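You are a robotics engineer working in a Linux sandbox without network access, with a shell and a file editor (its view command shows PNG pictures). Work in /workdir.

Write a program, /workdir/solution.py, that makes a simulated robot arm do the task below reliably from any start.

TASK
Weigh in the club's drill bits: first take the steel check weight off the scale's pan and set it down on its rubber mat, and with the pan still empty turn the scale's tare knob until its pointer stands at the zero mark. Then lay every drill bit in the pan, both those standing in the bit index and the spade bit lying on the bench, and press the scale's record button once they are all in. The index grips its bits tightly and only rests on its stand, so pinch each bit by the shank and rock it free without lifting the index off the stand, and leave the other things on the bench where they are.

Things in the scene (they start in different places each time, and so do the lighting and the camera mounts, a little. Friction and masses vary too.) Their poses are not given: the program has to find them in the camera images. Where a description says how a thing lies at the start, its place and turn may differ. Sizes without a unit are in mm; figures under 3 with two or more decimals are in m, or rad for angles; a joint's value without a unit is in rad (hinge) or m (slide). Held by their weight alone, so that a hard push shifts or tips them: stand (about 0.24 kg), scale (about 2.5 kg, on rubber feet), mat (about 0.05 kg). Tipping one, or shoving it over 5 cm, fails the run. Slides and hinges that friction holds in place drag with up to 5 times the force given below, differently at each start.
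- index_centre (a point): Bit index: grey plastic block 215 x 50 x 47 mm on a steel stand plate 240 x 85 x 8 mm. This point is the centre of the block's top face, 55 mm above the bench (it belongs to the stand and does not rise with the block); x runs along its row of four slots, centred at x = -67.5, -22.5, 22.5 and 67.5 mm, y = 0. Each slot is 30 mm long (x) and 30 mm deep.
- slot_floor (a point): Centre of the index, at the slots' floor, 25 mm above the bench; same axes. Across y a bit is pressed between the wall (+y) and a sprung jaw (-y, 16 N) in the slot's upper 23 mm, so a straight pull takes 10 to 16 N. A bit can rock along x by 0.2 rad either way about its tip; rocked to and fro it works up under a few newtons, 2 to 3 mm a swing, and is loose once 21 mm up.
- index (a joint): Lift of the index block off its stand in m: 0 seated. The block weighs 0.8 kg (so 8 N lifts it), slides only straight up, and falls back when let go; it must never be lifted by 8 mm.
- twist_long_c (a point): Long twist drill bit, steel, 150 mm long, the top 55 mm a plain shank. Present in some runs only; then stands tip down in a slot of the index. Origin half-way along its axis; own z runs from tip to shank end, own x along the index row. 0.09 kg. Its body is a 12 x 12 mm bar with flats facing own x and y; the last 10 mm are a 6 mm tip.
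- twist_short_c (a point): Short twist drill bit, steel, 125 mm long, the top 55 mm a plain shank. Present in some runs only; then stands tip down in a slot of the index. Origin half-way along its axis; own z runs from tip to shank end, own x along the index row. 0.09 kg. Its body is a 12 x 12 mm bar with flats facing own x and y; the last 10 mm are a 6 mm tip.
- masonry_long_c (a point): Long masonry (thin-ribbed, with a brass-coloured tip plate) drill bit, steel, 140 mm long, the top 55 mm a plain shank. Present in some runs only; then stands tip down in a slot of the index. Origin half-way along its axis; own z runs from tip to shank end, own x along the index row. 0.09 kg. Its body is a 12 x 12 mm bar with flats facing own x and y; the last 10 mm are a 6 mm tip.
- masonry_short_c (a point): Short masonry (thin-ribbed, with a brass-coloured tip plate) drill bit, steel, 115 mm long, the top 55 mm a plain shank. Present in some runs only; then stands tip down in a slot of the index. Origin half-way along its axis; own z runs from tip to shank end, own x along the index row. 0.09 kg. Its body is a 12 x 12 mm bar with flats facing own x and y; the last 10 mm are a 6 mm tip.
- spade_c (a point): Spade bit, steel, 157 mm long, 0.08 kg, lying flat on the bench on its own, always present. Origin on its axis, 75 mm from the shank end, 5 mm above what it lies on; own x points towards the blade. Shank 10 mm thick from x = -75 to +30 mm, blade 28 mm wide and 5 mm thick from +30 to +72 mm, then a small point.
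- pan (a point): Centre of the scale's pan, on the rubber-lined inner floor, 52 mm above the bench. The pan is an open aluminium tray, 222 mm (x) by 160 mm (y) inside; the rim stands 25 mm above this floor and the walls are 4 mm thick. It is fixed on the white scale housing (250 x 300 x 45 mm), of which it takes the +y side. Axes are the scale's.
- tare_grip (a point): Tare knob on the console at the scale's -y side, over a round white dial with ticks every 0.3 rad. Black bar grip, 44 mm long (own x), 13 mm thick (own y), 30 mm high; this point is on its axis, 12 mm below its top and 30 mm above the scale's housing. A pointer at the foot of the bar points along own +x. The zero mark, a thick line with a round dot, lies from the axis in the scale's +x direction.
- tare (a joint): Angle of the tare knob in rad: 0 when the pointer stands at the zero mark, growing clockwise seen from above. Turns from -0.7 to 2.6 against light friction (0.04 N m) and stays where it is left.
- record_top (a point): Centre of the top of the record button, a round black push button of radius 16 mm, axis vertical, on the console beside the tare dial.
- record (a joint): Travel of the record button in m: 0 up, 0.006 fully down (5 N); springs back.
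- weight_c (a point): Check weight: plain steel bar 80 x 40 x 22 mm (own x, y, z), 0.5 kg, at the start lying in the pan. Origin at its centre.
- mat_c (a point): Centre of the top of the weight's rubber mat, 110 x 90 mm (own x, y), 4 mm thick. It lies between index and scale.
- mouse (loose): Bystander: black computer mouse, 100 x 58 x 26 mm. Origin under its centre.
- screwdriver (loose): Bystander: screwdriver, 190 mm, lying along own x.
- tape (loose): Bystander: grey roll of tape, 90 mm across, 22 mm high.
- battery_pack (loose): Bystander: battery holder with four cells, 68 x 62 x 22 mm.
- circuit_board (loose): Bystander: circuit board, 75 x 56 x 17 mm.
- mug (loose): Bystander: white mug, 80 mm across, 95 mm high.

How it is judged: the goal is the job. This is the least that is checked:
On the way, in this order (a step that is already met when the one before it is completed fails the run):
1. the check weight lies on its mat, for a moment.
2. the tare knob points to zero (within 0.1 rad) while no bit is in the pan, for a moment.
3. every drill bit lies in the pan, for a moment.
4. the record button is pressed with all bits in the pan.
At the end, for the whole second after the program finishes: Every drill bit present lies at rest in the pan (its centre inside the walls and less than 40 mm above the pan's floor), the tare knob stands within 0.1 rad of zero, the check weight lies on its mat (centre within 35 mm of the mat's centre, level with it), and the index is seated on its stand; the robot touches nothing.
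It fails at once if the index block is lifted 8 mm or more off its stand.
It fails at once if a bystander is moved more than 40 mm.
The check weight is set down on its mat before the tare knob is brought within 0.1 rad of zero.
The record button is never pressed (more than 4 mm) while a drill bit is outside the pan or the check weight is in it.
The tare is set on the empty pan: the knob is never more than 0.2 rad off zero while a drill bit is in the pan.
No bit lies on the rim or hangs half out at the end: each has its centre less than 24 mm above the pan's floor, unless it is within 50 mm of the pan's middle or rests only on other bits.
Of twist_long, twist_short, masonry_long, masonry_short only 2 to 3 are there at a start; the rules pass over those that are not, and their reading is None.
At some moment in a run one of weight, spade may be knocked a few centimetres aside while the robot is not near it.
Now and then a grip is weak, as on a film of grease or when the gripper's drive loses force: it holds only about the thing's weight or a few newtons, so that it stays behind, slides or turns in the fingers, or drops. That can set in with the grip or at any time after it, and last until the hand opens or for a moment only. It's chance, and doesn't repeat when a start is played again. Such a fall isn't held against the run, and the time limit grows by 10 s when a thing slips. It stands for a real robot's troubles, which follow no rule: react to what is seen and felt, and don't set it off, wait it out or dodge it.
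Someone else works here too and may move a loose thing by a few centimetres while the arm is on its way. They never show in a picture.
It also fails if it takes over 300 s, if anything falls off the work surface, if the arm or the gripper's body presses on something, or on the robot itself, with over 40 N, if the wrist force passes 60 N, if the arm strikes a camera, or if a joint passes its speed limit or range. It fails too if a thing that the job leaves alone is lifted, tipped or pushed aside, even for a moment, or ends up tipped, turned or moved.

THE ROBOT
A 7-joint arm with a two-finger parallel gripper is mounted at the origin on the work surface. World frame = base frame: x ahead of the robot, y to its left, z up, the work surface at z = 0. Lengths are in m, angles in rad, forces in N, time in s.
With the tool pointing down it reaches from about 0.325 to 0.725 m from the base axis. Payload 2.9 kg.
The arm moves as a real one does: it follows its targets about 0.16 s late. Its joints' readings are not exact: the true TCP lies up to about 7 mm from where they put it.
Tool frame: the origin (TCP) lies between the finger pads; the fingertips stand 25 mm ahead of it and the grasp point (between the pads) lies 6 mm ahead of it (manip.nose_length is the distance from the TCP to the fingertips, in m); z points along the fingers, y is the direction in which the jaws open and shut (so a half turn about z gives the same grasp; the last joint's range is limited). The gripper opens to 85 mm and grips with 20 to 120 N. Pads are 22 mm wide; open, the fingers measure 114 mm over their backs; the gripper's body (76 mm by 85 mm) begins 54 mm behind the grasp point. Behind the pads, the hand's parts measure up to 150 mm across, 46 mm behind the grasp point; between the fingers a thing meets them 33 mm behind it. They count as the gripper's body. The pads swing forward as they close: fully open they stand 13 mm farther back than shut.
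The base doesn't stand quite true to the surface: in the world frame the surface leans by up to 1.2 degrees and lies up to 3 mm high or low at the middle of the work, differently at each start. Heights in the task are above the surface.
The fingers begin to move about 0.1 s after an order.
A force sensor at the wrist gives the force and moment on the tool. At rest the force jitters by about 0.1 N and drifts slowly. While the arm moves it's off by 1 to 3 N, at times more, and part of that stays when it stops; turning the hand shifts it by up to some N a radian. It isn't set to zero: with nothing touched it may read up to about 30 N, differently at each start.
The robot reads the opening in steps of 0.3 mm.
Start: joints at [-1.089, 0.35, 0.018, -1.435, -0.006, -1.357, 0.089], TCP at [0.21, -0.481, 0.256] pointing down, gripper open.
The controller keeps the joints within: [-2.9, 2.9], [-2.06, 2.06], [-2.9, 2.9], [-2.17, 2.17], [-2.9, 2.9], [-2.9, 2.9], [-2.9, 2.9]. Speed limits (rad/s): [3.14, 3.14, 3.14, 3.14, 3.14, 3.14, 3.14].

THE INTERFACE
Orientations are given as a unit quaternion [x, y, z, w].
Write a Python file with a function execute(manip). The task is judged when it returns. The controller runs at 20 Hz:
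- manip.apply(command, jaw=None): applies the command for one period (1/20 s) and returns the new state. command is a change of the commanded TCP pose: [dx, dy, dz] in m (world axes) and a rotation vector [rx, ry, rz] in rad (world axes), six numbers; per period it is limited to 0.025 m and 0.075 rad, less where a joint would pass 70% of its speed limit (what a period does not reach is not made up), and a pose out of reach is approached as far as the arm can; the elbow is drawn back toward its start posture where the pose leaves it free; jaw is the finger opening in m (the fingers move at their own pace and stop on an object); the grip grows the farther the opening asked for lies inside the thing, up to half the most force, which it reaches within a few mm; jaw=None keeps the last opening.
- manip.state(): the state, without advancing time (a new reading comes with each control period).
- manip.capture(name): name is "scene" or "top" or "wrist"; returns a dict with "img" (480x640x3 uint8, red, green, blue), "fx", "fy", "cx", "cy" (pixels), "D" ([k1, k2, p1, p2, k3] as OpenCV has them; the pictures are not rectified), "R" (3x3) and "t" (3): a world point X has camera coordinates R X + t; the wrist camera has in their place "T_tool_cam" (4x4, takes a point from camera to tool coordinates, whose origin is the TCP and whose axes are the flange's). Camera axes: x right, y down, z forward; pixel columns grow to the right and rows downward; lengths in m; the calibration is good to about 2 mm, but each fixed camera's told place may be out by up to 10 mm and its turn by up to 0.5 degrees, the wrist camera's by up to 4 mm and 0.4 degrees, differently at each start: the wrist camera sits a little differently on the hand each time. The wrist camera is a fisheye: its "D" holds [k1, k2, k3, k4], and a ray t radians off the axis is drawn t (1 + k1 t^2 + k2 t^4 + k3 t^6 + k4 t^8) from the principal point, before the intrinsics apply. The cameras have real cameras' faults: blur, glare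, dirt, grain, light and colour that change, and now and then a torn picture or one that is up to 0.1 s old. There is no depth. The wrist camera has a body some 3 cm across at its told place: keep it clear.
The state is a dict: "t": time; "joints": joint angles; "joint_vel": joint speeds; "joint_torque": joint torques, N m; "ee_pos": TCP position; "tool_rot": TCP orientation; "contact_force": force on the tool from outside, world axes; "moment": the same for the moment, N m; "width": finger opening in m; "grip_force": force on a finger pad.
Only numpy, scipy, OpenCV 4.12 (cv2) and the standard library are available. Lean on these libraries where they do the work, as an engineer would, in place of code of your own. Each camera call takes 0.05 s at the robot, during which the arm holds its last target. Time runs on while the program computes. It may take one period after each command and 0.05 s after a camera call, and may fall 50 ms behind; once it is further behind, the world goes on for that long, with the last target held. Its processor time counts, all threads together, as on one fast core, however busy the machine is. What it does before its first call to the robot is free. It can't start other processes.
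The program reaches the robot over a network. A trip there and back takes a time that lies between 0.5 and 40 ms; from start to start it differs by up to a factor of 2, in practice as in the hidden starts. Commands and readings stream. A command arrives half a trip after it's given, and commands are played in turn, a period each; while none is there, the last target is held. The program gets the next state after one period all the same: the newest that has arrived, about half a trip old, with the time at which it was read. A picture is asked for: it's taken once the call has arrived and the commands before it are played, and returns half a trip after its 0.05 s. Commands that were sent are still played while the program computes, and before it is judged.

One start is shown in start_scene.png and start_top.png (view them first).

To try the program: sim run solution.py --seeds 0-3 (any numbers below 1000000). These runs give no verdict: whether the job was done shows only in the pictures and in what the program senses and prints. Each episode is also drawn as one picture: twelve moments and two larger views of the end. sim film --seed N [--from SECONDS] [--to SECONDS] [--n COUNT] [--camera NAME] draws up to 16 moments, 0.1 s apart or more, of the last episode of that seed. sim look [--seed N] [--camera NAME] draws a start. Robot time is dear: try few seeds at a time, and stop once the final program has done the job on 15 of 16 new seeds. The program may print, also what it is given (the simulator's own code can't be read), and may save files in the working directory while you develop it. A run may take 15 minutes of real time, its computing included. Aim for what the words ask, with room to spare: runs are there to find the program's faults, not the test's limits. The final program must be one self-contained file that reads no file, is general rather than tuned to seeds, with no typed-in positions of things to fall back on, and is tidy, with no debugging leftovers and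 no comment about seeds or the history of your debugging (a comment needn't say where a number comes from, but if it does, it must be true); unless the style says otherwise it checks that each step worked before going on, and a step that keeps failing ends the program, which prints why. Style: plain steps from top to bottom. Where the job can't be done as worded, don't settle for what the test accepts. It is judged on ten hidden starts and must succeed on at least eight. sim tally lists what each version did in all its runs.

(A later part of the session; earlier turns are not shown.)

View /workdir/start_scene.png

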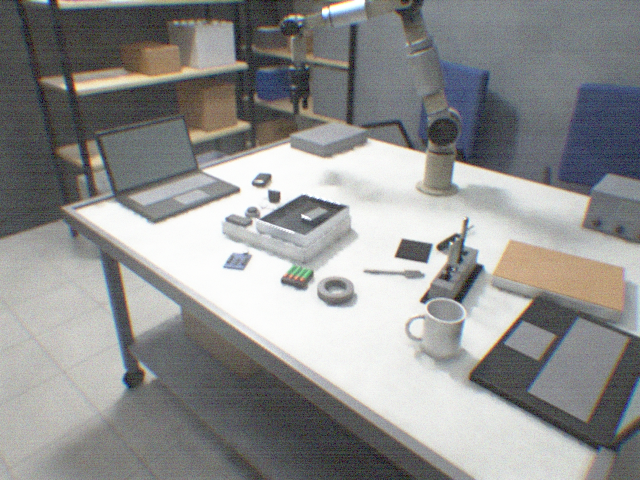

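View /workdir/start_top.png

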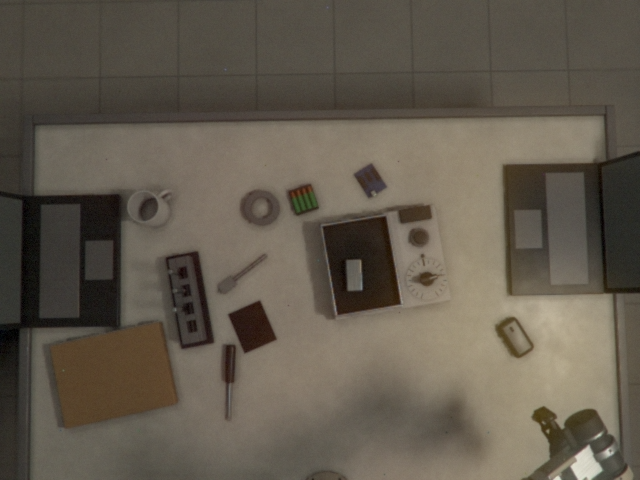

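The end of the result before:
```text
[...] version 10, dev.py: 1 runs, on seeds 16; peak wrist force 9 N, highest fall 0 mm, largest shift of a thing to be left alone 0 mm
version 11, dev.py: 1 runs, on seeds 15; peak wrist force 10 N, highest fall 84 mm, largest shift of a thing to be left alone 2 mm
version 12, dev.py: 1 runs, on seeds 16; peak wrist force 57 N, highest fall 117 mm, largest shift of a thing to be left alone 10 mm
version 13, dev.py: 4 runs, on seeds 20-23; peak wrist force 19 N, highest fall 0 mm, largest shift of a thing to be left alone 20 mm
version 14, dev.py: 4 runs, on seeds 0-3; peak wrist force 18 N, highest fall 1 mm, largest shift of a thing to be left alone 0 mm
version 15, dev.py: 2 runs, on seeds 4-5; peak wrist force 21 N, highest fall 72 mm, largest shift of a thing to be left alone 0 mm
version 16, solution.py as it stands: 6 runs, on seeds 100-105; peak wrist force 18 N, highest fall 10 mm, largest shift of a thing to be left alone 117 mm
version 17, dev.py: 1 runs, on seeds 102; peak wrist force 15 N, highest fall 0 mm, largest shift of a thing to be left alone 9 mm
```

```bash
cd /workdir && sed -n 315,690p solution.py
```

```bash
cd /workdir && cat fin_100-105.txt; ls fin_*
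```

```text
        knob = Pose(dial.p, dial.yaw - angle)
        points, across = KNOB[:, :3] @ knob.R.T + knob.p, 0.002 * KNOB[:, 3:6] @ knob.R.T
        inner, outer = view.sample(np.array([points - across, points + across]))
        return np.tanh(3 * (outer - inner) * KNOB[:, 9]).mean()

    angle = max(np.arange(-0.8, 2.7, 0.02), key=support)
    knob, _ = refine(view, KNOB, Pose(dial.p, dial.yaw - angle), 0.003)
    return dial.yaw - knob.yaw, support(angle)


def standing_bits(views, index):
    """(Length, tip, lean) of the bits in the index, tallest first, from views of its two sides.

    In the upright plane through the slots a bit shows at the same place in both views,
    as a pair of edges 12 mm apart that ends in a cap.
    """
    def clear(slope):
        return slope ** 2 / (slope ** 2 + 0.17 ** 2)

    heights = np.arange(0.040, 0.155, 0.001)        # above the block's top
    across = np.arange(-19, 20) * 0.001
    bits = []
    for slot in SLOTS:
        best = (-np.inf,)
        for lean in np.arange(-0.33, 0.34, 0.03):
            x = slot + across + lean * (heights[:, None] + 0.03)
            points = index.p + x[..., None] * index.R[:, 0] + heights[:, None, None] * UP
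            sides, caps = [], []
            for view in views:
                img = view.sample(points)
                gx, gy = abs(cv2.Sobel(img, -1, 1, 0)), abs(cv2.Sobel(img, -1, 0, 1))
                upright_edges = cv2.dilate(np.maximum(gx - gy, 0), np.ones((1, 3)))
                sides.append(clear(np.minimum(upright_edges[:, 3:-15], upright_edges[:, 15:-3])))
                caps.append(clear(cv2.dilate(cv2.blur(gy, (7, 1)), np.ones((11, 1)))[:, 9:-9] / 2))
            run = np.cumsum((np.mean(sides, 0) + np.min(sides, 0)) / 2 - 0.38, axis=0)
            run += 10 * (np.min(caps, 0) - 0.5) - 2 * (abs(lean) > 0.01) - 10 * abs(lean) - 200 * abs(across[9:-9])
            row, column = np.unravel_index(run[30:].argmax(), run[30:].shape)
            if run[30 + row, column] > best[0]:
                best = (run[30 + row, column], heights[30 + row], slot + across[9 + column], lean)
        if best[0] > 3.5:
            _, top, x, lean = best
            bits.append((max(top + 0.029, 0.112) * np.hypot(1, lean), index.at(x, 0, -0.03), np.arctan(lean)))
    return sorted(bits, key=lambda bit: -bit[0])


def pan_picture(view, pan):
    """Narrow things at RIM_PLANE: pale ones on the pan's dark floor, dark ones on the white around it."""
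    img = cv2.blur(np.exp(view.sample(RIM_PLANE @ pan.R.T + pan.p)), (3, 3))
    rubber, white = np.percentile(img[WITHIN_RIM], 35), np.percentile(img, 90)
    img, wide = (img - rubber) / (white - rubber), np.ones((37, 37))
    pale = cv2.morphologyEx(np.where(WITHIN_RIM, img, 0), cv2.MORPH_TOPHAT, wide)
    dark = cv2.morphologyEx(np.where(WITHIN_RIM, 1, img), cv2.MORPH_BLACKHAT, wide)
    return np.minimum(np.where(WITHIN_RIM, pale, dark), 0.35)


def pan_change(before, after):
    """Steel that is new in the pan and gone from it (square cm), and the points of a new thing across its rim."""
    slack, speck = np.ones((7, 7)), np.ones((4, 4))
    new, gone = (cv2.morphologyEx(np.uint8(a - cv2.dilate(b, slack) > 0.17), cv2.MORPH_OPEN, speck) > 0
                 for a, b in ((after, before), (before, after)))
    areas = np.sum(new & WITHIN_RIM) / 100, np.sum(gone & WITHIN_RIM) / 100
    _, labels = cv2.connectedComponents(cv2.dilate(np.uint8(new), np.ones((17, 17))))
    for label in np.unique(labels[new & ~WITHIN_RIM]):
        patch = new & (labels == label)
        if np.sum(patch & WITHIN_RIM) > 80 and np.sum(patch & ~WITHIN_RIM) > 40:
            return *areas, RIM_PLANE[patch]
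    return *areas, None


# --------------------------------------------------------------------- arm

def upright(heading, tilt):
    """Fingers down, camera side towards heading; a positive tilt swings the fingertips that way."""
    return Rotation.from_euler("ZXY", [heading, np.pi, tilt])


def overreach(p, heading, tilt):
    """How much too far out (or in) the wrist would be for an elbow that is neither straight nor folded."""
    wrist = p - upright(heading, tilt).apply([0, 0, 0.288]) - [0, 0, 0.228]
    radius = np.hypot(*wrist[:2])
    return radius - np.clip(radius, *np.sqrt(np.maximum(np.array([0.40, 0.792]) ** 2 - wrist[2] ** 2, 0.06)))


def hand_rotation(p, heading, tilt):
    """The hand's orientation at p, leaning just enough to keep the wrist within reach."""
    lean = np.arcsin(np.clip(overreach(p, heading, tilt) / 0.288, -0.6, 0.6))
    return Rotation.from_rotvec(lean * np.cross(p, UP) / np.hypot(*p[:2])) * upright(heading, tilt)


def nose(opening):
    """Distance from the TCP to the fingertips, which swing back as they open."""
    return 0.025 - 0.013 * (opening / 0.085) ** 2


class Arm:
    """The commanded pose (TCP place, heading, tilt) and the moves, feel and sight built on it."""

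    def __init__(self, manip):
        self.manip, self.jaw = manip, 0.085
        self.mount_error = np.zeros(3)
        self.held = 0.0                 # opening at the last grip
        self.carry_height = 0.0         # least TCP height for what hangs from the hand
        self.wait(0.5)
        R = Rotation.from_quat(self.state["tool_rot"]).as_matrix()
        self.p, self.heading, self.tilt = self.state["ee_pos"].copy(), azimuth(R[:, 0]), 0.0
        self.home = Pose(self.p, self.heading)
        self.zero_force()

    def wait(self, seconds):
        for _ in range(round(seconds / DT)):
            self.state = self.manip.apply(np.zeros(6), self.jaw)

    def step(self, p, heading=None, tilt=None):
        """Command this pose for one period."""
        heading, tilt = self.heading if heading is None else heading, self.tilt if tilt is None else tilt
        turn = hand_rotation(p, heading, tilt) * hand_rotation(self.p, self.heading, self.tilt).inv()
        self.state = self.manip.apply(np.r_[p - self.p, turn.as_rotvec()], self.jaw)
        self.p, self.heading, self.tilt = np.array(p), heading, tilt

    def move(self, p, heading=None, tilt=None, speed=0.3):
        """Move smoothly along a straight line."""
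        start = np.r_[self.p, self.heading, self.tilt]
        change = np.r_[p, self.heading if heading is None else heading, self.tilt if tilt is None else tilt] - start
        distance, turn = np.linalg.norm(change[:3]), np.linalg.norm(change[3:])
        seconds = max(1.5 * distance / speed, 2 * np.sqrt(distance), 1.25 * turn, np.sqrt(turn))
        for u in np.linspace(0, 1, round(seconds / DT) + 2)[1:]:
            pose = start + change * u * u * (3 - 2 * u)
            self.step(pose[:3], *pose[3:])

    def settle(self):
        """Come to rest, take out what the arm is left off its target, and zero the force."""
        self.wait(0.3)
        for _ in range(4):
            miss = self.p - self.state["ee_pos"]
            turn = hand_rotation(self.p, self.heading, self.tilt) * Rotation.from_quat(self.state["tool_rot"]).inv()
            if np.linalg.norm(miss) < 0.0012 and turn.magnitude() < 0.01:
                break
            self.manip.apply(0.7 * np.r_[miss, turn.as_rotvec()], self.jaw)
            self.wait(0.35)
        self.zero_force()

    def tool_force(self):
        return Rotation.from_quat(self.state["tool_rot"]).inv().apply(self.state["contact_force"])

    def zero_force(self):
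        readings = []
        for _ in range(3):
            self.wait(DT)
            readings.append(self.tool_force())
        self.bias = np.mean(readings, 0)

    def force(self):
        """Force on the hand since the last zeroing, in world axes."""
        return Rotation.from_quat(self.state["tool_rot"]).apply(self.tool_force() - self.bias)

    def lower(self, z, speed=0.03, limit=5.0):
        """Go down to height z; on meeting something, stop there and return True."""
        for _ in range(4 + int((self.p[2] - z) / (speed * DT))):
            self.step(np.r_[self.p[:2], max(self.p[2] - speed * DT, z)])
            if self.force()[2] > limit:
                self.step(np.r_[self.p[:2], max(self.state["ee_pos"][2], self.p[2])])
                return True
        return False

    def give_way(self, slack):
        """Small step that yields to the part of the force beyond slack."""
        push = self.force()
        return 0.00003 * push * max(1 - slack / (np.linalg.norm(push) + 1e-9), 0)

    def open(self, opening):
        self.jaw, self.carry_height = opening, 0.0
        for _ in range(30):
            self.wait(DT)
            if abs(self.state["width"] - opening) < 0.002:
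                break

    def grip(self, thickness):
        """Close on a thing, letting it centre the hand; True if it has about that thickness."""
        while self.jaw > max(thickness - 0.012, 0):
            self.jaw = max(self.jaw - 0.0015, 0)
            self.step(self.p + self.give_way(1.0))
        for _ in range(8):
            self.step(self.p + self.give_way(1.0))
        self.held = self.state["width"]
        return abs(self.held - thickness) < 0.005

    def holding(self):
        return self.state["width"] > self.held - 0.005

    def let_go(self, opening):
        """Open the fingers and back off upwards; True if they still held something."""
        self.wait(0.15)
        held = self.holding()
        self.open(opening)
        self.move(self.p + 0.04 * UP, tilt=0.0, speed=0.12)
        return held

    def view(self, camera="wrist"):
        return View(self.manip.capture(camera), self.manip.state(), self.mount_error)

    def calibrate_camera(self):
        """Find how the wrist camera sits on the hand from where it sees the open fingertips."""
        for _ in range(TRIES):
            view = self.view()
            p, R = self.state["ee_pos"], Rotation.from_quat(self.state["tool_rot"]).as_matrix()
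            error, quality = fit_edges(view, FINGERS, lambda x: (p - R @ x, R), np.full(3, 0.01),
                                       (0.008, 0.004, 0.002), masked=False)
            if quality > 0.6:
                self.mount_error = error
                return
            self.move(self.p + [0.03, 0.03, 0])
            self.wait(0.5)
        raise Failure("the wrist camera does not show the fingertips")


# ------------------------------------------------------------------- bench

class Bench:
    """Where the scale's pan, the index and the mat were last seen."""

    def __init__(self, arm):
        self.arm = arm
        mid_reach, askew = np.array([0.525, 0, 0]), np.arange(-0.9, 0.91, 0.05)
        for _ in range(TRIES):
            top = self.at_start = arm.view("top")
            fit_pan, pan = match(top, SCALE_SKETCH, mid_reach + 0.07 * UP, 0.55, askew)
            fit_index, index = match(top, INDEX_SKETCH, pan.at(0, 0.4, -0.04), 0.36, askew)
            between = np.r_[(pan.at(0, 0.08) + index.p)[:2] / 2, 0.004]
            fit_mat, self.mat = match(top, MAT_SKETCH, between, 0.3, np.arange(-1.6, 1.6, 0.08))
            self.pan, self.index = Pose([*pan.p[:2], 0.052], pan.yaw), Pose([*index.p[:2], 0.055], index.yaw)
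            if min(fit_pan, fit_index, fit_mat) > 0.4:
                return
        raise Failure("the top camera does not show the scale, the index and the mat")

    def level(self, p):
        """Height of the bench under p, between its measured heights at the scale and the index."""
        span = (self.index.p - self.pan.p)[:2]
        share = np.clip((p[:2] - self.pan.p[:2]) @ span / (span @ span), 0, 1)
        return (1 - share) * (self.pan.p[2] - 0.052) + share * (self.index.p[2] - 0.055)

    def on_mat(self, points):
        return np.all(abs(self.mat.local(points)[..., :2]) < [0.058, 0.048], axis=-1)

    def safe_height(self, points):
        """TCP height at which the hand may pass over these points."""
        x, y, _ = self.index.local(points).T
        return HIGH if np.any(np.hypot(np.maximum(abs(x) - 0.08, 0), y) < 0.11) else LOW

    def travel(self, p, heading):
        """Go up to a safe height, across, and down to p."""
        arm = self.arm
        p = np.array(p)
        height = max(self.safe_height(np.linspace(arm.p, p, 20)), arm.carry_height)
        if arm.p[2] < height - 0.005:
            arm.move([*arm.p[:2], height])
        arm.move([*p[:2], max(p[2], height)], heading, 0.0)
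        if p[2] < height:
            arm.move(p)

    def look(self, target, heading, z):
        """Wrist picture from straight above target."""
        p = Pose(target, heading).at(-CAMERA_AHEAD)
        self.travel([*p[:2], max(z, self.safe_height(p[None]), self.arm.carry_height)], heading)
        self.arm.wait(0.45)
        return self.arm.view()

    def obstacle_height(self, points):
        """Height of the scale or the index under each point."""
        def over(pose, x, y, lx, ly):
            return np.all(abs(pose.local(points)[..., :2] - [x, y]) < [lx / 2, ly / 2], axis=-1)

        pan, index = self.pan, self.index
        return np.select(
            [over(pan, 0, 0, 0.219, 0.157), over(pan, 0, 0, 0.236, 0.174), over(pan, *DIAL_AT[:2], 0.05, 0.05),
             over(pan, *BUTTON_AT[:2], 0.06, 0.06), over(pan, 0, -0.058, 0.256, 0.306),
             over(index, 0, 0, 0.19, 0.03), over(index, 0, 0, 0.225, 0.06), over(index, 0, 0, 0.246, 0.091)],
            np.r_[pan.p[2] + np.array([0, 0.028, 0.04, 0.03, -0.007]), index.p[2] + np.array([0.125, 0.003, -0.047])],
            -1.0)

    def is_open(self, p):
        """Whether there is a finger's breadth of bench around p, clear of the scale and the index block."""
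        return self.obstacle_height(grid(p, 0.018, 0.018)).max() < self.level(p) + 0.02

    def clashes(self, tips, opening):
        """How many points of the hand, its fingertips at this pose, would be in the scale or the index."""
        w = opening / 2     # the rows below: pads, finger backs, links, knuckles, body, camera
        hand = [(x, side * y, z) for side in (-1, 1) for xs, ys, z in (
            ((-0.011, 0, 0.011), (w, w + 0.004, w + 0.008), 0), ((-0.011, 0.011), (w + 0.011, w + 0.015), 0.012),
            ((-0.018, 0.018), (w + 0.02, w + 0.03), 0.04), ((-0.02, 0, 0.02), (0.055, 0.065, 0.075), 0.06),
            ((-0.05, -0.035, 0, 0.035, 0.05), (0, 0.025, 0.05), 0.07), ((0.06, 0.08, 0.1), (0, 0.02), 0.12))
            for x in xs for y in ys]
        points = np.array(hand) @ tips.R.T + tips.p
        return np.sum(points[:, 2] < self.obstacle_height(points))

    def locate(self, name, view, model, picture, guess, good):
        """Measure a thing where it was last seen or, as it may have been moved, around there."""
        for attempt in range(TRIES):
            half = SKETCH_RES * max(picture.shape) / 2 + 0.07 + 0.04 * attempt
            turns = np.linspace(-1, 1, 41) * (1.6 if attempt else 0.5)
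            starts = (guess, match(view, picture, guess.p, half, guess.yaw + turns)[1])
            pose, quality = max((refine(view, model, start, 0.015, free_height=True) for start in starts),
                                key=lambda fit: fit[1])
            if quality > good:
                return pose
            view = self.arm.view()
        raise Failure(f"the wrist camera does not show the {name}")

    def see_pan(self):
        view = self.look(self.pan.at(-0.015), self.pan.yaw, 0.2)
        self.pan = self.locate("pan", view, PAN, SCALE_SKETCH, self.pan, 0.65)
        return view

    def see_pan_contents(self):
        self.arm.jaw = 0.085
        view = self.see_pan()
        return pan_picture(view, self.pan)

    def see_dial(self):
        """The dial's pose and the knob's angle on it."""
        for _ in range(TRIES):
            view = self.look(self.pan.at(*DIAL_AT), self.pan.yaw, 0.16)
            dial, quality = refine(view, DIAL, Pose(self.pan.at(*DIAL_AT), self.pan.yaw), 0.006)
            angle, support = knob_angle(view, dial)
            if quality > 0.7 and support > 0.25:
                return dial, angle
            self.see_pan()
        raise Failure("the wrist camera does not show the tare knob")

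    def see_mat(self, z):
        view = self.look(self.mat.p, wrap(self.mat.yaw, np.pi), z)
        self.mat = self.locate("mat", view, MAT, MAT_SKETCH, self.mat, 0.65)
        return view

    def see_index(self, expected):
        """The bits that stand in the index; it looks a second time if there are fewer than expected."""
        for sides in ((-0.13, 0.11), (-0.16, 0.08)):
            near, far, above = (self.look(self.index.at(0, y), self.index.yaw, HIGH) for y in (*sides, 0))
            self.index = self.locate("index", above, INDEX, INDEX_SKETCH, self.index, 0.55)
            bits = standing_bits([near, far], self.index)
            if len(bits) >= expected:
                break
        return bits

    def see_from_top(self):
        """Top picture with the arm out of the way."""
        self.travel(self.arm.home.p, self.arm.home.yaw)
        self.arm.wait(0.3)
        return self.arm.view("top")


# ---------------------------------------------------------------- handling

def plan_grasp(bench, view, floor, options):
    """Of the (fingertip pose, opening, thickness, cost) options, the one with most room for the fingers."""
    def cost(option):
        tips, opening, thickness, base = option
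        x, y = np.meshgrid(np.arange(-0.014, 0.015, 0.002),
                           np.arange(thickness / 2 + 0.004, opening / 2 + 0.014, 0.002))
        swept = np.vstack([np.dstack([x, side * y, 0 * x + 0.008]) for side in (-1, 1)]) @ tips.R.T + tips.p
        clutter = np.clip((abs(np.exp(view.sample(swept)) - ground) / white - 0.15) / 0.2, 0, 1) * ~bench.on_mat(swept)
        return base + bench.clashes(tips, opening) + 8 * clutter.mean() + 0.05 * abs(tips.yaw - azimuth(tips.p))

    around = grid(floor, 0.075, 0.003)
    ground, white = np.exp([np.median(view.sample(around)[~bench.on_mat(around)]), np.percentile(view.grey, 90)])
    both_ways = []
    for tips, *rest in options:
        for half_turn in (0, np.pi):
            turn = wrap(tips.yaw + half_turn - azimuth(tips.p))
            if abs(turn) < 2.5:
                both_ways.append((Pose(tips.p, azimuth(tips.p) + turn), *rest))
    return min(both_ways, key=cost)[:3]


def pick_up(arm, bench, tips, opening, thickness):
    """Grasp a lying thing with the fingertips at this pose and lift it; True if it came along.
```

```text
seed 100: ran (171.45 s, 2.69 s of it while the program computed)
  peaks (forces smoothed over 0.04 s; joint_speed as a share of its limit): {'wrist_N': 16.85, 'joint_speed': 0.42}; upsets: ['spade knocked at 8.7 s']
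  printed:
    the check weight is on its mat
    the tare is at zero
    the spade bit is in the pan
    the index is empty and its bits are in the pan
    the record button has been pressed
    the check weight is still on its mat: done
seed 101: ran (158.0 s, 1.97 s of it while the program computed)
  peaks (forces smoothed over 0.04 s; joint_speed as a share of its limit): {'wrist_N': 18.06, 'joint_speed': 0.39}; upsets: ['weight knocked at 32.5 s']
  printed:
    the check weight is on its mat
    the tare is at zero
    the spade bit is in the pan
    the index is empty and its bits are in the pan
    the record button has been pressed
    the check weight is still on its mat: done
seed 102: ran (110.97 s, 4.49 s of it while the program computed)
  peaks (forces smoothed over 0.04 s; joint_speed as a share of its limit): {'wrist_N': 13.4, 'joint_speed': 0.44}; upsets: ['spade knocked at 11.6 s', 'mat was moved 26 mm at 12.8 s']
  printed:
    the check weight is on its mat
    the tare is at zero
    stopped: a bit could not be found or laid in the pan
seed 103: ran (150.13 s, 1.9 s of it while the program computed)
  peaks (forces smoothed over 0.04 s; joint_speed as a share of its limit): {'wrist_N': 16.64, 'joint_speed': 0.5}; upsets: ['mat was moved 18 mm at 5.6 s', 'spade knocked at 25.0 s']
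  printed:
    the check weight is on its mat
    the tare is at zero
    the spade bit is in the pan
    the index is empty and its bits are in the pan
    the record button has been pressed
    the check weight is still on its mat: done
seed 104: ran (188.15 s, 3.3 s of it while the program computed)
  peaks (forces smoothed over 0.04 s; joint_speed as a share of its limit): {'wrist_N': 18.15, 'joint_speed': 0.49}; upsets: ['weight knocked at 31.0 s']
  printed:
    the check weight is on its mat
    the tare is at zero
    the spade bit is in the pan
    the index is empty and its bits are in the pan
    the record button has been pressed
    the check weight is still on its mat: done
seed 105: ran (209.83 s, 2.15 s of it while the program computed)
  peaks (forces smoothed over 0.04 s; joint_speed as a share of its limit): {'wrist_N': 18.03, 'joint_speed': 0.38}; upsets: ['mat was moved 29 mm at 12.7 s', 'weight knocked at 31.1 s']
  printed:
    the check weight is on its mat
    the tare is at zero
    the spade bit is in the pan
    the index is empty and its bits are in the pan
    the record button has been pressed
    the check weight is still on its mat: done
seed 100 drawn, picture: /workdir/pics/film_38_100.png
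seed 101 drawn, picture: /workdir/pics/film_38_101.png
seed 102 drawn, picture: /workdir/pics/film_38_102.png
seed 103 drawn, picture: /workdir/pics/film_38_103.png
seed 104 drawn, picture: /workdir/pics/film_38_104.png
seed 105 drawn, picture: /workdir/pics/film_38_105.png
6 run
fin_100-105.txt
```

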